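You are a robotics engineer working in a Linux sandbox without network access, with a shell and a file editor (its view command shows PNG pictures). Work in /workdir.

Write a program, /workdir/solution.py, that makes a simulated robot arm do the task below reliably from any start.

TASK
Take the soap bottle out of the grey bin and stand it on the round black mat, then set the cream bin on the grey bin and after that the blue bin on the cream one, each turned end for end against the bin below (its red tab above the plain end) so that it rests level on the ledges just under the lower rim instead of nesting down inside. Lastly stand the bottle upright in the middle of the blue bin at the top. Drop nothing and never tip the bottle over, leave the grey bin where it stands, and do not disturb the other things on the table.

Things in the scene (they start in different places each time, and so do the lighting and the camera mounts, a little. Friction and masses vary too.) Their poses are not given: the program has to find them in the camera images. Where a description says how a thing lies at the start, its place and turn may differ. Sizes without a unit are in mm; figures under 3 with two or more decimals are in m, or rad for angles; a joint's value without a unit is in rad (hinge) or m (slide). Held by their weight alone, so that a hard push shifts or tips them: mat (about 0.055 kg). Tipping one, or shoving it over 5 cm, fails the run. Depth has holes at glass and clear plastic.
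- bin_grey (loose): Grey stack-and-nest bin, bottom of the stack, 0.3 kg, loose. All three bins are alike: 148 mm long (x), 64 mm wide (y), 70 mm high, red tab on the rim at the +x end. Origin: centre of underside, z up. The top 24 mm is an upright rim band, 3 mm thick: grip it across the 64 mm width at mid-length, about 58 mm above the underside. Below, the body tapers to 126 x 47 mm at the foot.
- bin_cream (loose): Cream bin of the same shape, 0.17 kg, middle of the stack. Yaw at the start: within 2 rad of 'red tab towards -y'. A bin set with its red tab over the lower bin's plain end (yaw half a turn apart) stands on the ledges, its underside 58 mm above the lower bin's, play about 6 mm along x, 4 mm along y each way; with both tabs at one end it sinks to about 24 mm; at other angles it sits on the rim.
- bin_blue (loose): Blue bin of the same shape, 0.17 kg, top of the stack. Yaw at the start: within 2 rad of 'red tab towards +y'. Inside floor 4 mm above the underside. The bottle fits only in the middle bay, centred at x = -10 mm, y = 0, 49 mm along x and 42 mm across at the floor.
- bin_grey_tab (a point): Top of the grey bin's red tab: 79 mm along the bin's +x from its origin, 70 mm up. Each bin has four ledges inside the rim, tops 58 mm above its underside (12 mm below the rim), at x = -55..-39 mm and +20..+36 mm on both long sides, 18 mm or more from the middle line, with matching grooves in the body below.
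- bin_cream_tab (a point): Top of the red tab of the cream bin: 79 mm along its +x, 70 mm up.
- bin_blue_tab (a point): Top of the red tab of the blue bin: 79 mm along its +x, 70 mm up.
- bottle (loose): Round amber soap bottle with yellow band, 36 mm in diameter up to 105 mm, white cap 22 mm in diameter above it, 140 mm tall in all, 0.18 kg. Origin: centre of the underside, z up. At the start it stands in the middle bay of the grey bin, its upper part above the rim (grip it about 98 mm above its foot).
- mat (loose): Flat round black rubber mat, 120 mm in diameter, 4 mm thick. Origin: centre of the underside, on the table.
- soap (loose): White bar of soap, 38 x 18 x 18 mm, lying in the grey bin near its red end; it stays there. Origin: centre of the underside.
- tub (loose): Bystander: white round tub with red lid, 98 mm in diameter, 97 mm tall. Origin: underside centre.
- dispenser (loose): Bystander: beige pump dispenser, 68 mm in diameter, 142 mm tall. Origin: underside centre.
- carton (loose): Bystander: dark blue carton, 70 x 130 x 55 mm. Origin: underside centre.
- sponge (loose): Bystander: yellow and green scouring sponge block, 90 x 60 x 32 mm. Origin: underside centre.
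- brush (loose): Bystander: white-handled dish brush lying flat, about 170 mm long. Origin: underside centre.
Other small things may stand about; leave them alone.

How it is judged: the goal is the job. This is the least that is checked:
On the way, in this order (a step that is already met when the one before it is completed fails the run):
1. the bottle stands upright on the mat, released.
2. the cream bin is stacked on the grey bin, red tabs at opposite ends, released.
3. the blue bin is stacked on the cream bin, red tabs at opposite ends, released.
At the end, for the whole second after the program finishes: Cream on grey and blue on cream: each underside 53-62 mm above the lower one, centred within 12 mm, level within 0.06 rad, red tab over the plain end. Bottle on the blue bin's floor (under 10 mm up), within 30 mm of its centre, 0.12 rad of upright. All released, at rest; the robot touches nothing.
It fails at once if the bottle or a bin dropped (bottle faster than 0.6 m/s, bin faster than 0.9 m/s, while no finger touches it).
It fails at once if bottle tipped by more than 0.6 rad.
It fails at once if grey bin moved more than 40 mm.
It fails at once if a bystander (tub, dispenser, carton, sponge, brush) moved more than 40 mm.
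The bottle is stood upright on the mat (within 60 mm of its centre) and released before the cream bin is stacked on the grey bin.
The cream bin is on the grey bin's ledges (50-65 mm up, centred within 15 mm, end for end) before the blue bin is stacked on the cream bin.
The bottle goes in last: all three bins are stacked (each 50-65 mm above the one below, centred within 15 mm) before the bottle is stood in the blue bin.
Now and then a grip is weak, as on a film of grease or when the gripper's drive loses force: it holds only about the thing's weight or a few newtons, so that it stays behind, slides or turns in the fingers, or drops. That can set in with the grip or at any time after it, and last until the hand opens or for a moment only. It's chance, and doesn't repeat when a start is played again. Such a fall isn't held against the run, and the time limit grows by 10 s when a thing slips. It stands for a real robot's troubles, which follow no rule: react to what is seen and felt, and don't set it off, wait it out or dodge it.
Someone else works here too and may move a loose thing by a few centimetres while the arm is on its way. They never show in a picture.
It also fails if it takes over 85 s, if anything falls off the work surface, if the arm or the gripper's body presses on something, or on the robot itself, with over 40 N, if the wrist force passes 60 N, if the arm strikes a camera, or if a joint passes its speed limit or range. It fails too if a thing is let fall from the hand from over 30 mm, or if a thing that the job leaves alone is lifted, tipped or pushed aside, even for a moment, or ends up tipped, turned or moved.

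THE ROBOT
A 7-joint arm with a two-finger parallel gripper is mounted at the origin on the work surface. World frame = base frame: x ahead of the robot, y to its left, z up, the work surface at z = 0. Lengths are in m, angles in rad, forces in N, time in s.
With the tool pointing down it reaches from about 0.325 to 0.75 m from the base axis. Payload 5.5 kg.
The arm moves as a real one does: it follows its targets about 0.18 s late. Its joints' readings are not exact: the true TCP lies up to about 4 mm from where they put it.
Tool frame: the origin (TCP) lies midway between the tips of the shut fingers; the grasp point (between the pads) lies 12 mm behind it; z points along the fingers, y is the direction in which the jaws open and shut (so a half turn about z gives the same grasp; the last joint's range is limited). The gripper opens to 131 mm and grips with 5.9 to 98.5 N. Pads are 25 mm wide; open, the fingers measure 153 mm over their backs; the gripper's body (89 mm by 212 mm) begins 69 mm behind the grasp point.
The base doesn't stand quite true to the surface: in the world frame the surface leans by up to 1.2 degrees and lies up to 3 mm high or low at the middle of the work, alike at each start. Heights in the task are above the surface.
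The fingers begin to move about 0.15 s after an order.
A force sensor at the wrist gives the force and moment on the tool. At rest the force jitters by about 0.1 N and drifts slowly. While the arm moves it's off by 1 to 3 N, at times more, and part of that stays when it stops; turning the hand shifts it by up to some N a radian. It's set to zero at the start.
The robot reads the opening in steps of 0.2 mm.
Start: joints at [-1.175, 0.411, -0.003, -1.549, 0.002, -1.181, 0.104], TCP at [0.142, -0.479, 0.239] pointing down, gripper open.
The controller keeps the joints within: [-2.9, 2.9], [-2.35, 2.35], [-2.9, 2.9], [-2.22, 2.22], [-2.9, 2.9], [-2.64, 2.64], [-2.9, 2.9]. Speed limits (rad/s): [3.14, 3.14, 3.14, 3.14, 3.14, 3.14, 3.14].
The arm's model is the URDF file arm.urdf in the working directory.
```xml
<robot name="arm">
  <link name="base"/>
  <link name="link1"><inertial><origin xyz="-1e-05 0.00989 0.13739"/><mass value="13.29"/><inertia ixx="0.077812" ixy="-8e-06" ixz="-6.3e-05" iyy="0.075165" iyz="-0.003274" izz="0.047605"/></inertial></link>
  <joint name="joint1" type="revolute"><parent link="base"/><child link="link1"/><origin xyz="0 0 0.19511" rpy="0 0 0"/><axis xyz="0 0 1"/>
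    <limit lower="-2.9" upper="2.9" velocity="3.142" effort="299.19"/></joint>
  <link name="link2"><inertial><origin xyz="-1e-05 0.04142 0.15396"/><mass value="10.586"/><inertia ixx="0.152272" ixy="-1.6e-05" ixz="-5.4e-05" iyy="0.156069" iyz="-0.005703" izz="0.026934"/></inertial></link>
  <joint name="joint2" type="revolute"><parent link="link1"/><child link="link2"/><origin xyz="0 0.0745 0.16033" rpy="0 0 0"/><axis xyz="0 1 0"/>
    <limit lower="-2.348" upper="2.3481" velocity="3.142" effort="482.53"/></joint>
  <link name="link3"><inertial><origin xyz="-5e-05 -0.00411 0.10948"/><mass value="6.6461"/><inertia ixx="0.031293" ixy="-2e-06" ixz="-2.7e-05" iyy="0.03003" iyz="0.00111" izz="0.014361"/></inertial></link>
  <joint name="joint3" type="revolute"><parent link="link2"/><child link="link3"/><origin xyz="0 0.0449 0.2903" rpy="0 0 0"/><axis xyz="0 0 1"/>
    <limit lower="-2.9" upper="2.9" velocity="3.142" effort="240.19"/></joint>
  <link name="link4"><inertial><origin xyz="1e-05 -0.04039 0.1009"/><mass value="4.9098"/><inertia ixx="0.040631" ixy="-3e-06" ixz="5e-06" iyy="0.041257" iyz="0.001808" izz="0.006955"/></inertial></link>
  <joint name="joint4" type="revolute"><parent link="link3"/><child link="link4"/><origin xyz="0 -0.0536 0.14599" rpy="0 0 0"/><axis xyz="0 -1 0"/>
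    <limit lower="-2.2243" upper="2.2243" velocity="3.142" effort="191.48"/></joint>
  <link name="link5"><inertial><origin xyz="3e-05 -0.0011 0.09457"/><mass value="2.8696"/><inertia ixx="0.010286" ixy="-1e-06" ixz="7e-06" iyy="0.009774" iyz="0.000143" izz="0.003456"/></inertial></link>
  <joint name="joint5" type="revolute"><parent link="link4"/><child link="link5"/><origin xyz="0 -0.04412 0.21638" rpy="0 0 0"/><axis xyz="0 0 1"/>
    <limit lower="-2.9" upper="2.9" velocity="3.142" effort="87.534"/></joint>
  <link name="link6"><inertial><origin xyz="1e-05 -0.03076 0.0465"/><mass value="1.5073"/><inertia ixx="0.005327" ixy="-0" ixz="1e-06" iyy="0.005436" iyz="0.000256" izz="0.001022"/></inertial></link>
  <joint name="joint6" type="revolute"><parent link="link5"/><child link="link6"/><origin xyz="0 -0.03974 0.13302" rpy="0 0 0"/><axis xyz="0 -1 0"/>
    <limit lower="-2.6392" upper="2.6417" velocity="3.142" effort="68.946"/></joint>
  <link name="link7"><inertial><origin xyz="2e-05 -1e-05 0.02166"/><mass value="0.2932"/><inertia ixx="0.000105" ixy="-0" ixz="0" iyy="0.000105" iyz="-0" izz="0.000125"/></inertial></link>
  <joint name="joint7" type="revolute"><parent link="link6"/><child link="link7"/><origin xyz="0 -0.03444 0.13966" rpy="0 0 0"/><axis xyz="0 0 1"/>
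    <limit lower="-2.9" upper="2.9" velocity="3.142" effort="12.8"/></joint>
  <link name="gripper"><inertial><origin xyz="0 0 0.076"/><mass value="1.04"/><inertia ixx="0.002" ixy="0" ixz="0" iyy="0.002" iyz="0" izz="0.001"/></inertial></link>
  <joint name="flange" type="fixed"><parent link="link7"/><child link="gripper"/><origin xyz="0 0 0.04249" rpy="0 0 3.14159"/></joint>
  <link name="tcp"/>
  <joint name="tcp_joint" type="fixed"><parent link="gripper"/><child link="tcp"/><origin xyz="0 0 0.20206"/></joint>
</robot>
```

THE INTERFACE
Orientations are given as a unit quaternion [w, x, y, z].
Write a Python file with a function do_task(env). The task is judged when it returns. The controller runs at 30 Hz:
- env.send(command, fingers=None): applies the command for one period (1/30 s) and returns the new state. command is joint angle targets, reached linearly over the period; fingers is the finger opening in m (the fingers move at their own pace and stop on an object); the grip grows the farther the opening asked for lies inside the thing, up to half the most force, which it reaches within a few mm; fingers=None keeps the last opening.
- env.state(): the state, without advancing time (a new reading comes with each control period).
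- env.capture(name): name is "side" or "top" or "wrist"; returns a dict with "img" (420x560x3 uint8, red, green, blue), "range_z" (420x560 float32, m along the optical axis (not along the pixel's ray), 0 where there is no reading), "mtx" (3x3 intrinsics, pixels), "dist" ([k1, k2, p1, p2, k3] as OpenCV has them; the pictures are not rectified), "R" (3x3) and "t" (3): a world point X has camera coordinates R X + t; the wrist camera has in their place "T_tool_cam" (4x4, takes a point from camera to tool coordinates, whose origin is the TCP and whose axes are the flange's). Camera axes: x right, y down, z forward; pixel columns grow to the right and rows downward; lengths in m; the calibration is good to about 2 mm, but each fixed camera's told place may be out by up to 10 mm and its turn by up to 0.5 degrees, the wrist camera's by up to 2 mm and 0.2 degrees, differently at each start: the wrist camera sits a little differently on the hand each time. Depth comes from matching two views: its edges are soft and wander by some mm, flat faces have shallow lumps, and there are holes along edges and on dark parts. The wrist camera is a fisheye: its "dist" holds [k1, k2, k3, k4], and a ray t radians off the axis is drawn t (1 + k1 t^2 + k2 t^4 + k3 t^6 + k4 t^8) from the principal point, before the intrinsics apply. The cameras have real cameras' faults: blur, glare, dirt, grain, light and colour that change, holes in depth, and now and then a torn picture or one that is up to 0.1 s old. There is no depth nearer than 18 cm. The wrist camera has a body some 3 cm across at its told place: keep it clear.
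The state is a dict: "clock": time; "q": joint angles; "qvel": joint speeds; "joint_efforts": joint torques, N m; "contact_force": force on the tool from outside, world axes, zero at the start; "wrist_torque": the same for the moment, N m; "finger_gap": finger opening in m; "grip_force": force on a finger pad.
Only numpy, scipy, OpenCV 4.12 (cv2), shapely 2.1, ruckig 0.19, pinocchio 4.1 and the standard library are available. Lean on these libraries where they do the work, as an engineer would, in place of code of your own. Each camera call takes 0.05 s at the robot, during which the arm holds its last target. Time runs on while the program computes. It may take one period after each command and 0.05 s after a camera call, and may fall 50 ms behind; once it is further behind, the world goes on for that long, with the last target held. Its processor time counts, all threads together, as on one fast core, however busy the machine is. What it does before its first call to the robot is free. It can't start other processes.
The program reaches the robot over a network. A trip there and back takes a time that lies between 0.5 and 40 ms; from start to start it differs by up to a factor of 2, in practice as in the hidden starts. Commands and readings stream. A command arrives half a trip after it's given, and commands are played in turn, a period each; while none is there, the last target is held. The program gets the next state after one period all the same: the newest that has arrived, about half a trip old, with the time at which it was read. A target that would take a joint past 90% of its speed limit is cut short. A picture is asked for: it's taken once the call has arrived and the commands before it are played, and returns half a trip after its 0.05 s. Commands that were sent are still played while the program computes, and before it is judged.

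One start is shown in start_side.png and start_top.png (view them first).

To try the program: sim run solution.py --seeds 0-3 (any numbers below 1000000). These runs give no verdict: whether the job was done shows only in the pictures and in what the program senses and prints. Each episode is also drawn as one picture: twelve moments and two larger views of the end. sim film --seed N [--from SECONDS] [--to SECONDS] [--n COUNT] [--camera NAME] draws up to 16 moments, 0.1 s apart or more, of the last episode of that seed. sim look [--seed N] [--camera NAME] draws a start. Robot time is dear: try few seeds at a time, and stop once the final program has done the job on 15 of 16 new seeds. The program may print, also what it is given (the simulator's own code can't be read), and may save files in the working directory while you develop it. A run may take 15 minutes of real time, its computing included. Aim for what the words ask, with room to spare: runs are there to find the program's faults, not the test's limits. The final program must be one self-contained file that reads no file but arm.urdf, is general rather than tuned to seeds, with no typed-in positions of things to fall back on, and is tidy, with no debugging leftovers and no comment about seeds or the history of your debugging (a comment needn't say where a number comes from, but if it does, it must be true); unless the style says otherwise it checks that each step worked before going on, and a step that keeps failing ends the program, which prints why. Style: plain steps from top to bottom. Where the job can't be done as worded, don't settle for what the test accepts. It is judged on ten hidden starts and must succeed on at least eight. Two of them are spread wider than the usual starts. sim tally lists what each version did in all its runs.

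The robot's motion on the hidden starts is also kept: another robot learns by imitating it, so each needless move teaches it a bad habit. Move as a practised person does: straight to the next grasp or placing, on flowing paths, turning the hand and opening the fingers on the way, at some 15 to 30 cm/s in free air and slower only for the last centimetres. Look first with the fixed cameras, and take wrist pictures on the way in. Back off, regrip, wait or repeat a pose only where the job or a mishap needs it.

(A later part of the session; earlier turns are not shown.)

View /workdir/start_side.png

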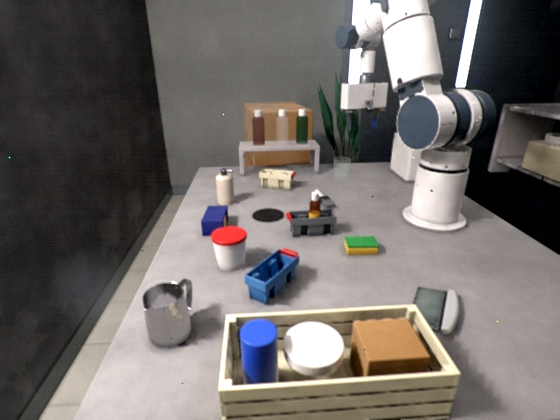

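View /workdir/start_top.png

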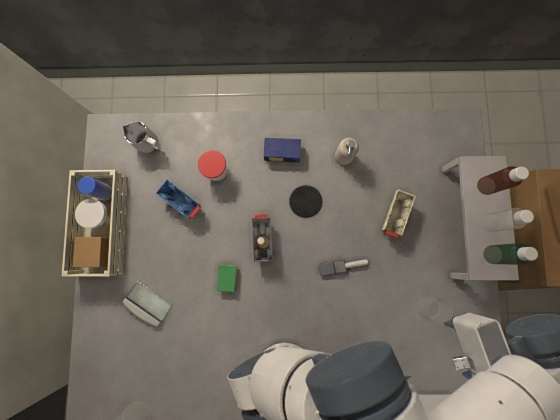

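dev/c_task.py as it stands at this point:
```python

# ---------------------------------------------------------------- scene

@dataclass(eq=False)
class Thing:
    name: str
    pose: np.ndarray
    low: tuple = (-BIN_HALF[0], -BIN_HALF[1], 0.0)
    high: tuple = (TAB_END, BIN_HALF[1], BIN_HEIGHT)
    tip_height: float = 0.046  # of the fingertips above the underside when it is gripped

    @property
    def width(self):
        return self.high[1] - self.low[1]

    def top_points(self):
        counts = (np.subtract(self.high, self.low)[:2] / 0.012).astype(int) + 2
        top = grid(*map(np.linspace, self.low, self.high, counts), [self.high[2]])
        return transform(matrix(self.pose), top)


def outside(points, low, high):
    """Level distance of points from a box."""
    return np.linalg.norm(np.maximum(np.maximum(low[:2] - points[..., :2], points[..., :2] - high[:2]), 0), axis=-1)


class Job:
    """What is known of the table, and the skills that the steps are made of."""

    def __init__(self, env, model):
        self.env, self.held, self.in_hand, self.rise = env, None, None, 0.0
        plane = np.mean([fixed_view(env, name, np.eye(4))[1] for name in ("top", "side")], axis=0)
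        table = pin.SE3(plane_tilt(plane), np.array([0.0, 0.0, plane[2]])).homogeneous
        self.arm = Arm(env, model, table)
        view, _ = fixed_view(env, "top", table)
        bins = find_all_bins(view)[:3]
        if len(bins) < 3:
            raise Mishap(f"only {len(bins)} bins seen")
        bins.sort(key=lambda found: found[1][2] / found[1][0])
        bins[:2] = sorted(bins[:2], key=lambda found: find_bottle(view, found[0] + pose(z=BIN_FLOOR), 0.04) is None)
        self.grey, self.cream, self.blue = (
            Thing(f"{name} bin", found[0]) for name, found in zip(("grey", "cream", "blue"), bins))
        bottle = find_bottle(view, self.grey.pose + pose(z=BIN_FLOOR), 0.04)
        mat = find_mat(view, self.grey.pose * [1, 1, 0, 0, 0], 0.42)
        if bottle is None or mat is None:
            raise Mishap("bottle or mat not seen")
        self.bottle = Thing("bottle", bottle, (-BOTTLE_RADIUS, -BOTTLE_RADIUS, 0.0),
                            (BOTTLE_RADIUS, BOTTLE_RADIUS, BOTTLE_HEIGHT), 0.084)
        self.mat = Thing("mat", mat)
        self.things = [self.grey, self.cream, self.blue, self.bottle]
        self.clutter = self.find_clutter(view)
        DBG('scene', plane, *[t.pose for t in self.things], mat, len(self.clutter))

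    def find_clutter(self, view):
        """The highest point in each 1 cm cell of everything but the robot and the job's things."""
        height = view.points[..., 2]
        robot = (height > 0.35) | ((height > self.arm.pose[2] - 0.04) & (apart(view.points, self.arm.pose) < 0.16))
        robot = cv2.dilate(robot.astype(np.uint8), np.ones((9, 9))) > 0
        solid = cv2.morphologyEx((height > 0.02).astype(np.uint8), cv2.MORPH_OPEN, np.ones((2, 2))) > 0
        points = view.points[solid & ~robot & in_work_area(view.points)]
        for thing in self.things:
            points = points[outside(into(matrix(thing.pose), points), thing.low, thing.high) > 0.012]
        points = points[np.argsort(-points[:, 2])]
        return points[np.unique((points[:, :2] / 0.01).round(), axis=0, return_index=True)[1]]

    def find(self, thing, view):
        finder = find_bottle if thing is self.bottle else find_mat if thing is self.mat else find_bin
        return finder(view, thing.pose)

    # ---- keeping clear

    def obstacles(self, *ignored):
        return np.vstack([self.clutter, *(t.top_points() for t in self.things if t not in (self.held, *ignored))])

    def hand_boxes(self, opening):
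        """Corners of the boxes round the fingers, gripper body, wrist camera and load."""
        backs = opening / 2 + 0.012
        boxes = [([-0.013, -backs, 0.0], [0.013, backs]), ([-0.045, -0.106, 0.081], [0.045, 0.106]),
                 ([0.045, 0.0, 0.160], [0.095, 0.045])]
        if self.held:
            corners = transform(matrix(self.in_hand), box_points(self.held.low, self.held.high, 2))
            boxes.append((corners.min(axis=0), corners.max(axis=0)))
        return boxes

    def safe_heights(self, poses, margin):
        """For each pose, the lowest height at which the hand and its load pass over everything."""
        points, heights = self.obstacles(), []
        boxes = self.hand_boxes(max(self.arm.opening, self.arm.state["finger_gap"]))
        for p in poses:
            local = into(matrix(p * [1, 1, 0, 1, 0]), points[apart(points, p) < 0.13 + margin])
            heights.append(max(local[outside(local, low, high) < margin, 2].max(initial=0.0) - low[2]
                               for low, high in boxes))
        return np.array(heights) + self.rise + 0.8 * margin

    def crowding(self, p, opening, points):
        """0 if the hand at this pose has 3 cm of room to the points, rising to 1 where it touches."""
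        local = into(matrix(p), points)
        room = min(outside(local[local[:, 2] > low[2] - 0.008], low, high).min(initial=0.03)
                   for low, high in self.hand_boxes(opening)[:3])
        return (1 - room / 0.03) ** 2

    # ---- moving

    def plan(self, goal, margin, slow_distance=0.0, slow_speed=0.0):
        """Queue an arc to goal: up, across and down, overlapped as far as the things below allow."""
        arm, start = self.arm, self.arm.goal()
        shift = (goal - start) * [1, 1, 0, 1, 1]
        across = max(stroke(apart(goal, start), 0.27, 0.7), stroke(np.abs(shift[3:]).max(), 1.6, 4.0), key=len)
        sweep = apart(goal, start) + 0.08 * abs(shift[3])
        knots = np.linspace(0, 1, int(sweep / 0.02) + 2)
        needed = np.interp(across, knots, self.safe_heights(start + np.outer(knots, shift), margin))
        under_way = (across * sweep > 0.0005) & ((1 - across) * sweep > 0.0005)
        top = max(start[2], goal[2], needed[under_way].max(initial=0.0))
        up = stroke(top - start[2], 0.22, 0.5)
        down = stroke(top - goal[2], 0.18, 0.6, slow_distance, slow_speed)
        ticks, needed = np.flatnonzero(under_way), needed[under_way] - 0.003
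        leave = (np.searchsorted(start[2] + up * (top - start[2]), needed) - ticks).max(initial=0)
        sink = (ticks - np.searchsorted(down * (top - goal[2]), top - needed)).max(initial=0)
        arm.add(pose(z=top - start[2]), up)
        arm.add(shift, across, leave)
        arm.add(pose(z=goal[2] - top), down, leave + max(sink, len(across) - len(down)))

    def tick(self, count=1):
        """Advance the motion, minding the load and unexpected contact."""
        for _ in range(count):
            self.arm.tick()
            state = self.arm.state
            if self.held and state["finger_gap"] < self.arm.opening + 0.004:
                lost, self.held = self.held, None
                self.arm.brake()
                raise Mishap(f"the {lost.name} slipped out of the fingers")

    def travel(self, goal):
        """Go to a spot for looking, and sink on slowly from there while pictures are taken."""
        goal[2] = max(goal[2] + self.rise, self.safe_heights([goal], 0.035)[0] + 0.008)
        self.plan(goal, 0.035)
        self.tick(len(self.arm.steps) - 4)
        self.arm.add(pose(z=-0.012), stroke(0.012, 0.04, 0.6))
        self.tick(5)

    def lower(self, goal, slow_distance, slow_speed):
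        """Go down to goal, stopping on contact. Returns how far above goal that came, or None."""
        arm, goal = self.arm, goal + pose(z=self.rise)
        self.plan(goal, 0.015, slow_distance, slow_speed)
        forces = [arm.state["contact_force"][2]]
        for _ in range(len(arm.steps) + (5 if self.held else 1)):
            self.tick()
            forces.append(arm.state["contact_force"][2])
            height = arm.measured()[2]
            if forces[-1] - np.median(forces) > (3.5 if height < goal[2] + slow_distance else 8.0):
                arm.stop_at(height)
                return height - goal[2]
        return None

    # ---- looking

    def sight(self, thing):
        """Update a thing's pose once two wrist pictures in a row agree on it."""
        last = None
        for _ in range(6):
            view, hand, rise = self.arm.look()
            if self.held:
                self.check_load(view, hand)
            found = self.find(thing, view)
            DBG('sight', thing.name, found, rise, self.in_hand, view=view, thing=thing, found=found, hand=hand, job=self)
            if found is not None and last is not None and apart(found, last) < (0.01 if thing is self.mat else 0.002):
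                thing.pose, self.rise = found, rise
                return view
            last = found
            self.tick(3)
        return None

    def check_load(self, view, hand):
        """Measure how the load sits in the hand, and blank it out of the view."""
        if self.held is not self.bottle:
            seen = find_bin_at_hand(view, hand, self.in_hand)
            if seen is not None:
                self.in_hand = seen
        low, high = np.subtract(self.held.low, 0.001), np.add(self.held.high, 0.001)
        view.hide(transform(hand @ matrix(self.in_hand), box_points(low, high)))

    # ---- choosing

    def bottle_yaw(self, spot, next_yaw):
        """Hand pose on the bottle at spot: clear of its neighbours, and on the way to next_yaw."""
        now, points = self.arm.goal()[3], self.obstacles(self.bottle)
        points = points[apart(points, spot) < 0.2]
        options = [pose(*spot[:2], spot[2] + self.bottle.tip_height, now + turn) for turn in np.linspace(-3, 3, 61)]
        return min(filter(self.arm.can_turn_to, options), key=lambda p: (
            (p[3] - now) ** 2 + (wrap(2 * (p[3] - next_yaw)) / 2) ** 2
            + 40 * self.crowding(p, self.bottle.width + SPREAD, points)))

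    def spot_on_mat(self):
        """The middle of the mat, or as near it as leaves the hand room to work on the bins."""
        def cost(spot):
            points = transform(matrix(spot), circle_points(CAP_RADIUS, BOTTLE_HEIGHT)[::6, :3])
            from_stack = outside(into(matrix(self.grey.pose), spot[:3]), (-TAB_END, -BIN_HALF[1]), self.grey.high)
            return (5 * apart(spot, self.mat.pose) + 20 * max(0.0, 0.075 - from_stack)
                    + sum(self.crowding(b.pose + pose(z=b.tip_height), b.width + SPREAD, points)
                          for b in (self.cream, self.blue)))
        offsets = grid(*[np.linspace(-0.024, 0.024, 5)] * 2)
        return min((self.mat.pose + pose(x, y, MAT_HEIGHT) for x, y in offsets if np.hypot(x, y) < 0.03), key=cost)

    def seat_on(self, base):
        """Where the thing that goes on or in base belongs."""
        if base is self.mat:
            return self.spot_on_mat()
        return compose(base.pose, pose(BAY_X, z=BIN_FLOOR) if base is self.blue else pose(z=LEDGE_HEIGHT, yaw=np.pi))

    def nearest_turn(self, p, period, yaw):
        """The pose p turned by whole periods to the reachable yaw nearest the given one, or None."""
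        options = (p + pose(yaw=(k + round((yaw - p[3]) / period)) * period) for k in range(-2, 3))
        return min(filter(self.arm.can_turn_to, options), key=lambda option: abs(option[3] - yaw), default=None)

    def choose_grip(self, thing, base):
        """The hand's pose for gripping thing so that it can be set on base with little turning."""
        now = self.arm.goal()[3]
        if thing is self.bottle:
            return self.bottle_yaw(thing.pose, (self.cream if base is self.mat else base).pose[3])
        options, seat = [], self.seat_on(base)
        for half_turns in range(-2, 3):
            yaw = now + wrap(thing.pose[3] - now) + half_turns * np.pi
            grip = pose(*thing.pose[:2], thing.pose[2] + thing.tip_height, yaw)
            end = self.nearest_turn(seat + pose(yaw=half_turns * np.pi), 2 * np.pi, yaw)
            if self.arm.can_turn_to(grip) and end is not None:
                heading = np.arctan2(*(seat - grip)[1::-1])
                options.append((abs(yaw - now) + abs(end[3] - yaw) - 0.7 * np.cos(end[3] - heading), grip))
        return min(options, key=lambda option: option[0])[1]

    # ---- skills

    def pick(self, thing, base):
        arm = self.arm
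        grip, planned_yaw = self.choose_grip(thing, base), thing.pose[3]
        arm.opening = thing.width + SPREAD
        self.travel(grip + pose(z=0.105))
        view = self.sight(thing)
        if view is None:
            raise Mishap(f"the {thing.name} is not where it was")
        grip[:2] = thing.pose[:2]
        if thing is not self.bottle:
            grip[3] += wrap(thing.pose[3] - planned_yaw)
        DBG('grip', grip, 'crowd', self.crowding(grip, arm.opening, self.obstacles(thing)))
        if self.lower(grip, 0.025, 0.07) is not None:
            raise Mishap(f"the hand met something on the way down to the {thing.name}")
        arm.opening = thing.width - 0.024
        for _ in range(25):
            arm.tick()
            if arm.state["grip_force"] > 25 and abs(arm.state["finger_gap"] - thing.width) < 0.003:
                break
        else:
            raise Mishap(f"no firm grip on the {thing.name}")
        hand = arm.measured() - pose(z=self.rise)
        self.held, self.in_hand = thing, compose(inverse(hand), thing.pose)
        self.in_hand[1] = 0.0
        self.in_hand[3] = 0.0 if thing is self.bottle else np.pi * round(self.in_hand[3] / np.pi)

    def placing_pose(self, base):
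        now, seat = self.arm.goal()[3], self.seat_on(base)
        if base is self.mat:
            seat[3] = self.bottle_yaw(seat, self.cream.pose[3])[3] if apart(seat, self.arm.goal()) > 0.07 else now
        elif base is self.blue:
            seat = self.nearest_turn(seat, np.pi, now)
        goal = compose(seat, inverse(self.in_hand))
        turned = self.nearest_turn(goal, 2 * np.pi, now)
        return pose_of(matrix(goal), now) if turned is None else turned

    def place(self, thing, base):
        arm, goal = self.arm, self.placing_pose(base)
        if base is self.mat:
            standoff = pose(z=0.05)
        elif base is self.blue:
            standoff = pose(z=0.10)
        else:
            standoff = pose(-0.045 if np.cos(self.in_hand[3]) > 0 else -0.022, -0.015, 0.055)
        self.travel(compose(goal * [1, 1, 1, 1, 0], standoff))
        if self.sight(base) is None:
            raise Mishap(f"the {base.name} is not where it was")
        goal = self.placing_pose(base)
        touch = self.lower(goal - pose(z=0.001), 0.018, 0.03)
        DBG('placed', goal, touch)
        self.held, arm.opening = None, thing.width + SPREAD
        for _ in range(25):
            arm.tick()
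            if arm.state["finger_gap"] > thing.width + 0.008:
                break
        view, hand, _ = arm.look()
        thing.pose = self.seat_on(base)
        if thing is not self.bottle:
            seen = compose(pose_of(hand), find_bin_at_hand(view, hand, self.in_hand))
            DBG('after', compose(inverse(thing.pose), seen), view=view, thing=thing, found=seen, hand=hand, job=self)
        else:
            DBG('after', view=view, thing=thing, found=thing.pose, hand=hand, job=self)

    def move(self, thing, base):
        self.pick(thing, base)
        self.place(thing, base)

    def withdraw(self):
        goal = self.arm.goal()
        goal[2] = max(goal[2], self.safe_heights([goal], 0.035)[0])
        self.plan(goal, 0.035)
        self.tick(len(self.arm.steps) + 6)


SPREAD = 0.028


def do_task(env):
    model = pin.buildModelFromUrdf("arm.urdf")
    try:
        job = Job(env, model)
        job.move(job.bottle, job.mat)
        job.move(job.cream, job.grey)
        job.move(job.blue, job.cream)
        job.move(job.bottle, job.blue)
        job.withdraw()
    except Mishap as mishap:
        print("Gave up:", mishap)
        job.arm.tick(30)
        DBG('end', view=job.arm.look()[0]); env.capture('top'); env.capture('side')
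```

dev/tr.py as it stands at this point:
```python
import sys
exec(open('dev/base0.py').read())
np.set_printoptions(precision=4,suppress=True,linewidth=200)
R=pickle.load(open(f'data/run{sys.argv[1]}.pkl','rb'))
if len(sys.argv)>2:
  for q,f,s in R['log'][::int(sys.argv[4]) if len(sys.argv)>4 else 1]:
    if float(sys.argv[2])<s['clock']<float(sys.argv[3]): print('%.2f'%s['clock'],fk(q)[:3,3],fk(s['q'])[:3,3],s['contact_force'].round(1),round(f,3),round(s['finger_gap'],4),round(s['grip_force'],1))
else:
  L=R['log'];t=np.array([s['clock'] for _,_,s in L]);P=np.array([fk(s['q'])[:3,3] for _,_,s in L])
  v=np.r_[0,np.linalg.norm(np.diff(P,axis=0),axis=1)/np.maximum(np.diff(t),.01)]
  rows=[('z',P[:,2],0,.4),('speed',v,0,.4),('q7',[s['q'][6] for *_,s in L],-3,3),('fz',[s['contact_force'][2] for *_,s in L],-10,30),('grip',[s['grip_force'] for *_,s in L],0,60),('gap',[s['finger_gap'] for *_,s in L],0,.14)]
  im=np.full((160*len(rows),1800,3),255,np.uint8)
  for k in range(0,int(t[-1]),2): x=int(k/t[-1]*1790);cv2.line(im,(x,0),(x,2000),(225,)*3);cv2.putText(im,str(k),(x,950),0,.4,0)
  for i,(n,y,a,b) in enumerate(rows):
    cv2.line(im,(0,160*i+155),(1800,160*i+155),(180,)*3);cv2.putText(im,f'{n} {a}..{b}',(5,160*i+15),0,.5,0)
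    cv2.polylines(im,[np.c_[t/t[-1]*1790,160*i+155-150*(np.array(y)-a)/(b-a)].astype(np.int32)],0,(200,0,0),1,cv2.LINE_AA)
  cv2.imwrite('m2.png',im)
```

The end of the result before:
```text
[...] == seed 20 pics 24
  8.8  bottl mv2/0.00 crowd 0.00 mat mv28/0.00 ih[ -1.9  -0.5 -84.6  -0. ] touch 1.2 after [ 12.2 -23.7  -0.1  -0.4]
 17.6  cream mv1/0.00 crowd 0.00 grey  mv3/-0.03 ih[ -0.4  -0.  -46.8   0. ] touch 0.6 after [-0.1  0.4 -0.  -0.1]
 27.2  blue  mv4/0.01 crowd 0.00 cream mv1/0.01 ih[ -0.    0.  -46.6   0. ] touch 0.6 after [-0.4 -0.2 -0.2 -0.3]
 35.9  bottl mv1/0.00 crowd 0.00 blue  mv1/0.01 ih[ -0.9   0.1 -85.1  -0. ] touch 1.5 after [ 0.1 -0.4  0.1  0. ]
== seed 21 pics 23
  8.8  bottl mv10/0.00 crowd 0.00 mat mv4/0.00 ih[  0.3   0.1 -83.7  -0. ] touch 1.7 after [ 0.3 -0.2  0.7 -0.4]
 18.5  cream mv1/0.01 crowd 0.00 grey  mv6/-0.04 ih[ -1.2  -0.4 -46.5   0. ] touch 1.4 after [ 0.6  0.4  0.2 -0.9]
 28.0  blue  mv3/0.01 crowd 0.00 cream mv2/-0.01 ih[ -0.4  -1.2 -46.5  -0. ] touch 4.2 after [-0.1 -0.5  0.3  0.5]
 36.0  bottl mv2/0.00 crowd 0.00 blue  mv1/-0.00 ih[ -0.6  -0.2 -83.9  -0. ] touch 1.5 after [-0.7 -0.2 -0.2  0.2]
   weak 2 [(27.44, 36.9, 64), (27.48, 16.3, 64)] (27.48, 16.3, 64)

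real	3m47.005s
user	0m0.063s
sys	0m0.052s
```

```bash
cd /workdir; sed -i 's/arm.add(shift, across, leave)/arm.add(shift, across, leave, swivel)/' dev/c_task.py; for a in "12 21.7 22.95" "12 35.2 36.2" "19 12.7 13.5" "19 25.3 26.6" "13 5.5 6.3" "21 27.3 28.3"; do echo == $a; python3 dev/tr.py $a 2; done; sim tally
```

```text
== 12 21.7 22.95
21.77 [0.4667 0.2801 0.054 ] [0.4669 0.2801 0.0639] [-1.  -0.  -0.1] 0.092 0.0921 0.0
21.83 [0.4667 0.2801 0.0532] [0.4668 0.28   0.0596] [-0.6 -0.5  0.1] 0.092 0.0921 0.0
21.90 [0.4667 0.2801 0.0532] [0.4666 0.2799 0.0565] [-0.4  0.1 -0.2] 0.04 0.0921 0.0
21.97 [0.4667 0.2801 0.0532] [0.4666 0.2798 0.0547] [-0.1  0.9  0.4] 0.04 0.0921 0.0
22.03 [0.4667 0.2801 0.0532] [0.4668 0.28   0.054 ] [-0.6  0.4  0. ] 0.04 0.0894 0.0
22.10 [0.4667 0.2801 0.0532] [0.467  0.2801 0.0538] [-0.2  0.5  0. ] 0.04 0.0774 0.0
22.17 [0.4667 0.2801 0.0532] [0.4669 0.2801 0.0537] [-0.1  0.7  5.6] 0.04 0.0639 49.3
22.23 [0.4667 0.2801 0.0533] [0.467  0.2801 0.0537] [-1.   0.7  1.7] 0.04 0.0639 49.2
22.30 [0.4667 0.2801 0.0542] [0.467  0.2801 0.0537] [-0.9  0.3  2.8] 0.04 0.0639 49.2
22.37 [0.4668 0.2795 0.0565] [0.4671 0.2802 0.0537] [-0.5  0.8  2. ] 0.04 0.0639 36.9
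22.43 [0.4673 0.2774 0.0609] [0.4672 0.2801 0.0537] [-0.1  0.1  0.8] 0.04 0.0641 5.4
22.50 [0.4684 0.2728 0.0676] [0.4668 0.28   0.0536] [ 0.3  0.6 -0.4] 0.04 0.0641 4.3
22.57 [0.4702 0.2652 0.0764] [0.4645 0.2784 0.0547] [-0.7 -0.2 -1.9] 0.04 0.0641 4.2
22.63 [0.4727 0.2545 0.0873] [0.4648 0.2762 0.0601] [-1.5  1.7 -1.5] 0.04 0.0639 4.2
22.70 [0.476  0.2409 0.0997] [0.4668 0.2708 0.0678] [-0.9  2.5 -1.6] 0.04 0.0639 4.2
22.77 [0.4797 0.2253 0.1127] [0.469  0.2624 0.0772] [-1.   0.9  0. ] 0.04 0.056 0.0
22.83 [0.4838 0.2085 0.126 ] [0.4721 0.2511 0.0883] [ 0.1  0.8 -0.5] 0.04 0.044 0.0
22.90 [0.4879 0.1916 0.1392] [0.4759 0.2374 0.1006] [ 0.8  1.  -0.2] 0.04 0.0409 0.0
== 12 35.2 36.2
35.25 [0.6883 0.0673 0.0958] [0.688  0.0673 0.0971] [ 0.7 -1.1 -0.3] 0.012 0.0641 0.0
35.32 [0.6883 0.0673 0.0958] [0.6882 0.0673 0.0965] [ 0.1 -1.   0. ] 0.012 0.0614 0.0
35.38 [0.6883 0.0673 0.0958] [0.6885 0.0673 0.0964] [ 0.2 -0.4  0.1] 0.012 0.0494 0.0
35.45 [0.6883 0.0673 0.0958] [0.6885 0.0674 0.0964] [-0.6  0.9 -0. ] 0.012 0.0351 37.2
35.52 [0.6883 0.0673 0.0959] [0.6886 0.0673 0.0963] [ 0.3 -0.2  1.1] 0.012 0.0349 49.2
35.58 [0.6883 0.0673 0.0968] [0.6886 0.0673 0.0963] [ 0.3 -0.1  2.1] 0.012 0.0349 49.3
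35.65 [0.6882 0.0673 0.0991] [0.6886 0.0673 0.0963] [ 0.1 -0.4  1.5] 0.012 0.0353 23.6
35.72 [0.6882 0.0673 0.1036] [0.6886 0.0673 0.0963] [ 0.4 -0.2  2. ] 0.012 0.0353 20.5
35.78 [0.6882 0.0672 0.1102] [0.6882 0.0673 0.0963] [ 1.3 -0.5  1.2] 0.012 0.0353 20.4
35.85 [0.6881 0.0671 0.1191] [0.6854 0.0667 0.0965] [ 1.9 -1.3 -1.5] 0.012 0.0353 20.3
35.92 [0.688  0.067  0.1301] [0.6832 0.0667 0.0991] [-0.4 -0.6 -4.7] 0.012 0.0353 20.3
35.98 [0.6879 0.0669 0.1426] [0.6843 0.067  0.1079] [ 0.4  0.3 -4. ] 0.012 0.0349 20.3
36.05 [0.6878 0.0668 0.1558] [0.6861 0.0671 0.1198] [ 0.8  0.6 -2.9] 0.012 0.0338 49.3
36.12 [0.6877 0.0666 0.1691] [0.6872 0.0671 0.1328] [ 1.5 -1.3 -3.2] 0.012 0.0338 49.2
36.18 [0.6876 0.0665 0.1824] [0.6872 0.0671 0.1454] [ 1.  -0.  -1.8] 0.012 0.0338 49.2
== 19 12.7 13.5
12.74 [0.4153 0.2309 0.0505] [0.4159 0.2305 0.0511] [-1.1 -0.5  2.4] 0.04 0.0639 49.0
12.81 [0.4153 0.2309 0.0507] [0.4159 0.2306 0.0511] [-1.1 -0.3  2.2] 0.04 0.0639 49.2
12.88 [0.4153 0.2309 0.0515] [0.4159 0.2305 0.0511] [-1.8 -0.1  3.4] 0.04 0.0639 49.2
12.94 [0.4153 0.2309 0.0539] [0.4159 0.2305 0.0511] [-1.2 -0.1  3.3] 0.04 0.0639 49.2
13.01 [0.4153 0.2308 0.0583] [0.4159 0.2306 0.0511] [-0.8 -0.6  3.3] 0.04 0.0639 49.2
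13.07 [0.4152 0.2308 0.065 ] [0.4155 0.2304 0.0511] [1.1 1.4 0.7] 0.04 0.0639 49.2
13.14 [0.4151 0.2307 0.0739] [0.4122 0.2285 0.0522] [-0.6  0.9 -3.9] 0.04 0.0639 49.2
13.21 [0.4151 0.2305 0.0848] [0.4106 0.2272 0.0572] [-0.2 -0.5 -2.3] 0.04 0.0639 49.3
13.28 [0.4151 0.2298 0.0971] [0.4115 0.2281 0.0657] [-1.7  0.2 -1.9] 0.04 0.0639 10.5
13.34 [0.4155 0.2281 0.1101] [0.413  0.2291 0.0764] [-1.   1.4 -1.3] 0.04 0.0639 9.2
13.41 [0.4162 0.2251 0.123 ] [0.4131 0.2292 0.0876] [-2.1  0.8  0.5] 0.04 0.0471 0.0
13.47 [0.4174 0.2207 0.135 ] [0.4128 0.2291 0.0996] [ 0.2  0.7 -0.1] 0.04 0.0417 0.0
== 19 25.3 26.6
25.33 [ 0.5229 -0.2262  0.0507] [ 0.5229 -0.2268  0.0628] [ 0.4 -0.  -0.4] 0.092 0.0921 0.0
25.40 [ 0.5229 -0.2262  0.0486] [ 0.5229 -0.2267  0.0582] [ 0.2 -0.  -0.5] 0.092 0.0921 0.0
25.47 [ 0.5229 -0.2262  0.0479] [ 0.5227 -0.2266  0.054 ] [-0.2  0.  -0.9] 0.092 0.0921 0.0
25.53 [ 0.5229 -0.2262  0.0479] [ 0.5224 -0.2265  0.0509] [-0.2 -0.8 -0.9] 0.04 0.0921 0.0
25.60 [ 0.5229 -0.2262  0.0479] [ 0.5224 -0.2265  0.0492] [ 0.1 -0.8 -0.1] 0.04 0.0921 0.0
25.67 [ 0.5229 -0.2262  0.0479] [ 0.5227 -0.2266  0.0486] [ 0.2 -0.6 -0. ] 0.04 0.0894 0.0
25.73 [ 0.5229 -0.2262  0.0479] [ 0.5229 -0.2267  0.0484] [ 0.4 -0.5 -0. ] 0.04 0.0774 0.0
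25.80 [ 0.5229 -0.2262  0.0479] [ 0.5229 -0.2267  0.0483] [ 1.1 -1.2  4.6] 0.04 0.0639 49.7
25.87 [ 0.5229 -0.2262  0.048 ] [ 0.523  -0.2268  0.0483] [ 0.3 -0.6  0.3] 0.04 0.0639 49.2
25.93 [ 0.5229 -0.2262  0.0489] [ 0.523  -0.2268  0.0483] [-0.3 -0.3  1.6] 0.04 0.0639 49.2
26.00 [ 0.5229 -0.2262  0.0512] [ 0.523  -0.2269  0.0483] [ 0.3 -1.   1. ] 0.04 0.0639 32.0
26.07 [ 0.5228 -0.2262  0.0556] [ 0.523  -0.2268  0.0483] [ 0.  -1.   0.6] 0.04 0.0639 21.7
26.13 [ 0.5228 -0.2263  0.0623] [ 0.5228 -0.2264  0.0483] [ 1.  -0.7  0.1] 0.04 0.0639 21.2
26.20 [ 0.5227 -0.2264  0.0712] [ 0.5197 -0.2249  0.0488] [ 1.1 -0.  -3.5] 0.04 0.0639 21.1
26.27 [ 0.5226 -0.2265  0.0822] [ 0.5174 -0.2241  0.0531] [-0.5 -0.3 -3.2] 0.04 0.0639 21.1
26.33 [ 0.5225 -0.2266  0.0947] [ 0.5184 -0.2247  0.0618] [-0.5 -0.2 -2.6] 0.04 0.0639 21.1
26.40 [ 0.5224 -0.2267  0.1079] [ 0.5202 -0.2255  0.0732] [-0.5 -0.4 -2.8] 0.04 0.0635 21.0
26.47 [ 0.5221 -0.2264  0.1212] [ 0.5214 -0.226   0.0856] [ 1.1 -1.1 -1.1] 0.04 0.0473 0.0
26.53 [ 0.5216 -0.2254  0.1346] [ 0.5215 -0.2258  0.0979] [ 0.7 -1.9  0.1] 0.04 0.0417 0.0
== 13 5.5 6.3
5.54 [0.4878 0.0911 0.0919] [0.4879 0.0911 0.0926] [0.1 0.3 0.3] 0.012 0.056 0.0
5.61 [0.4878 0.0911 0.0919] [0.4881 0.0911 0.0924] [-0.  -0.1  0.2] 0.012 0.0423 0.0
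5.67 [0.4878 0.0911 0.0919] [0.4881 0.0912 0.0923] [ 0.3 -0.3  1.6] 0.012 0.0349 49.2
5.74 [0.4878 0.0911 0.0923] [0.4882 0.0912 0.0923] [ 0.  -0.4  2. ] 0.012 0.0349 49.2
5.81 [0.4878 0.091  0.0938] [0.4881 0.0912 0.0923] [-0.  -0.   2.6] 0.012 0.0349 49.2
5.88 [0.4877 0.091  0.0972] [0.4882 0.0914 0.0923] [0.6 0.2 0.7] 0.012 0.0353 11.7
5.94 [0.4877 0.0909 0.1027] [0.488  0.0913 0.0922] [0.5 0.4 0.2] 0.012 0.0355 3.6
6.01 [0.4877 0.0909 0.1105] [0.4857 0.0908 0.0924] [ 1.   0.8 -0.3] 0.012 0.0355 3.3
6.08 [0.4876 0.0908 0.1204] [0.4825 0.0898 0.0949] [-0.4  0.4 -2.7] 0.012 0.0349 49.6
6.14 [0.4875 0.0906 0.1318] [0.4832 0.0901 0.1021] [ 0.6  0.4 -2.4] 0.012 0.0349 49.2
6.21 [0.4874 0.0905 0.144 ] [0.4851 0.0905 0.112 ] [ 1.1  0.5 -0.1] 0.012 0.0349 49.2
6.28 [0.4879 0.0902 0.1563] [0.4858 0.0907 0.1228] [ 1.6  1.1 -0.4] 0.012 0.0349 49.2
== 21 27.3 28.3
27.31 [ 0.5313 -0.0935  0.1742] [ 0.5317 -0.0949  0.1799] [-1.3 -0.8 -2.1] 0.04 0.0639 49.2
27.38 [ 0.5314 -0.0935  0.1724] [ 0.5317 -0.0947  0.1789] [-1.4 -0.7 -1.6] 0.04 0.0639 49.2
27.44 [ 0.5314 -0.0935  0.1706] [ 0.532  -0.0946  0.178 ] [-1.1 -0.6 -1.7] 0.04 0.0639 36.9
27.51 [ 0.5314 -0.0935  0.1688] [ 0.5323 -0.0946  0.1771] [-0.7 -0.7 -1. ] 0.04 0.0637 49.3
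27.57 [ 0.5314 -0.0935  0.167 ] [ 0.5325 -0.0946  0.1756] [-1.3 -0.8 -1.4] 0.04 0.0637 49.3
27.64 [ 0.5314 -0.0934  0.1655] [ 0.5321 -0.0944  0.173 ] [-1.2 -0.4 -2.8] 0.04 0.0637 49.3
27.71 [ 0.5314 -0.0934  0.165 ] [ 0.5317 -0.0943  0.1703] [-1.  -0.6 -2. ] 0.04 0.0637 49.2
27.77 [ 0.5314 -0.0935  0.1692] [ 0.5321 -0.0943  0.1692] [-2.4  0.3 12.4] 0.092 0.0637 49.3
27.84 [ 0.5314 -0.0935  0.1692] [ 0.5322 -0.0943  0.169 ] [-5.3  3.2 25.4] 0.092 0.0637 49.3
27.91 [ 0.5314 -0.0935  0.1692] [ 0.5322 -0.0943  0.169 ] [-4.9  2.7 22.6] 0.092 0.0637 49.3
27.98 [ 0.5314 -0.0935  0.1692] [ 0.5316 -0.094   0.1677] [-3.8  0.7  0.7] 0.092 0.0689 0.0
28.12 [ 0.5314 -0.0935  0.1692] [ 0.5313 -0.0939  0.168 ] [-1.1 -0.2 -0.3] 0.092 0.0903 0.0
28.19 [ 0.5314 -0.0935  0.1696] [ 0.5304 -0.0939  0.1676] [-1.2 -0.3 -0.9] 0.092 0.0915 0.0
28.26 [ 0.5314 -0.0935  0.1711] [ 0.5307 -0.094   0.1682] [-0.3 -0.5  1.1] 0.092 0.0919 0.0
version 1, dev/p0.py: 12 runs, on seeds 0-11; peak wrist force 0 N, highest fall 0 mm, largest shift of a thing to be left alone 0 mm
version 2, dev/p1.py: 2 runs, on seeds 1-2; peak wrist force 4 N, highest fall 0 mm, largest shift of a thing to be left alone 0 mm
version 3, dev/run.py: 1 runs, on seeds 1; peak wrist force 11 N, highest fall 0 mm, largest shift of a thing to be left alone 0 mm
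version 4, dev/run.py: 8 runs, on seeds 2-9; peak wrist force 12 N, highest fall 0 mm, largest shift of a thing to be left alone 4 mm
version 5, dev/run.py: 14 runs, on seeds 6,8,10-21; peak wrist force 23 N, highest fall 1 mm, largest shift of a thing to be left alone 8 mm
The program as it stands hasn't run.
```

```bash
cd /workdir; cat > dev/t5.py <<'E'
import sys
exec(open('dev/base0.py').read())
np.set_printoptions(precision=2,suppress=True,linewidth=200)
R=pickle.load(open(f'data/run{sys.argv[1]}.pkl','rb'));L=R['log']
t=np.array([s['clock'] for *_,s in L]);C=np.array([q for q,*_ in L]);Q=np.array([s['q'] for *_,s in L])
im=np.full((1200,1900,3),255,np.uint8)
for r,j in enumerate((0,1,2,3,4,5)):
    best=None
    for lag in np.arange(.15,.24,.005):
        c=np.interp(t-lag,t,C[:,j]);e=c-Q[:,j];v=np.gradient(c)*30
        for tau in(.15,.25,.35,.5,.7,1):
          for x0 in (.0002,.0005,.001,.002,.004):
            s=0;lp=0;h=[];S=[]
            for d,dt in zip(np.diff(c,prepend=c[0]),np.diff(t,prepend=t[0])):
                s=min(1,max(-1,s+d/x0));lp+=(s-lp)*min(1,dt/tau);h.append(s-lp);S.append(s)
            A=np.c_[h,S,np.gradient(v)*30];p=np.linalg.lstsq(A,e,rcond=None)[0];res=(e-A@p).std()
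            if best is None or res<best[0]:best=(res,lag,tau,x0,p,e,A@p,v)
    print(j,best[0]*1000,best[5].std()*1000,best[1:4],best[4]*1000)
    for y,col in((best[5]*8000,(200,0,0)),(best[6]*8000,(0,0,255)),(best[7]*150,(0,170,0))):
        cv2.polylines(im,[np.c_[(t-3)*110,100+200*r-y].astype(np.int32)],0,col,1,cv2.LINE_AA)
cv2.imwrite('m2.png',im)
E
python3 dev/t5.py 14
```

View /workdir/m2.png

```text
0 1.0898274163814772 1.6039571074528325 (np.float64(0.18000000000000002), 0.5, 0.002) [ 2.41  0.27 -2.57]
1 2.120097860577884 3.0422491408282024 (np.float64(0.19000000000000003), 0.35, 0.004) [ 4.69 -0.35 -2.55]
2 0.5843988299115498 0.5843988299115498 (np.float64(0.15), 0.15, 0.0002) [0. 0. 0.]
3 1.866001981988972 3.9539921425093687 (np.float64(0.18500000000000003), 0.25, 0.002) [ 2.23  1.04 -4.1 ]
4 1.2101228201804572 1.828307105953348 (np.float64(0.23500000000000007), 1, 0.004) [ 6.   -0.13  4.89]
5 1.6935537109079173 3.295702192552886 (np.float64(0.18000000000000002), 0.7, 0.002) [ 1.37  0.67 -3.88]
```

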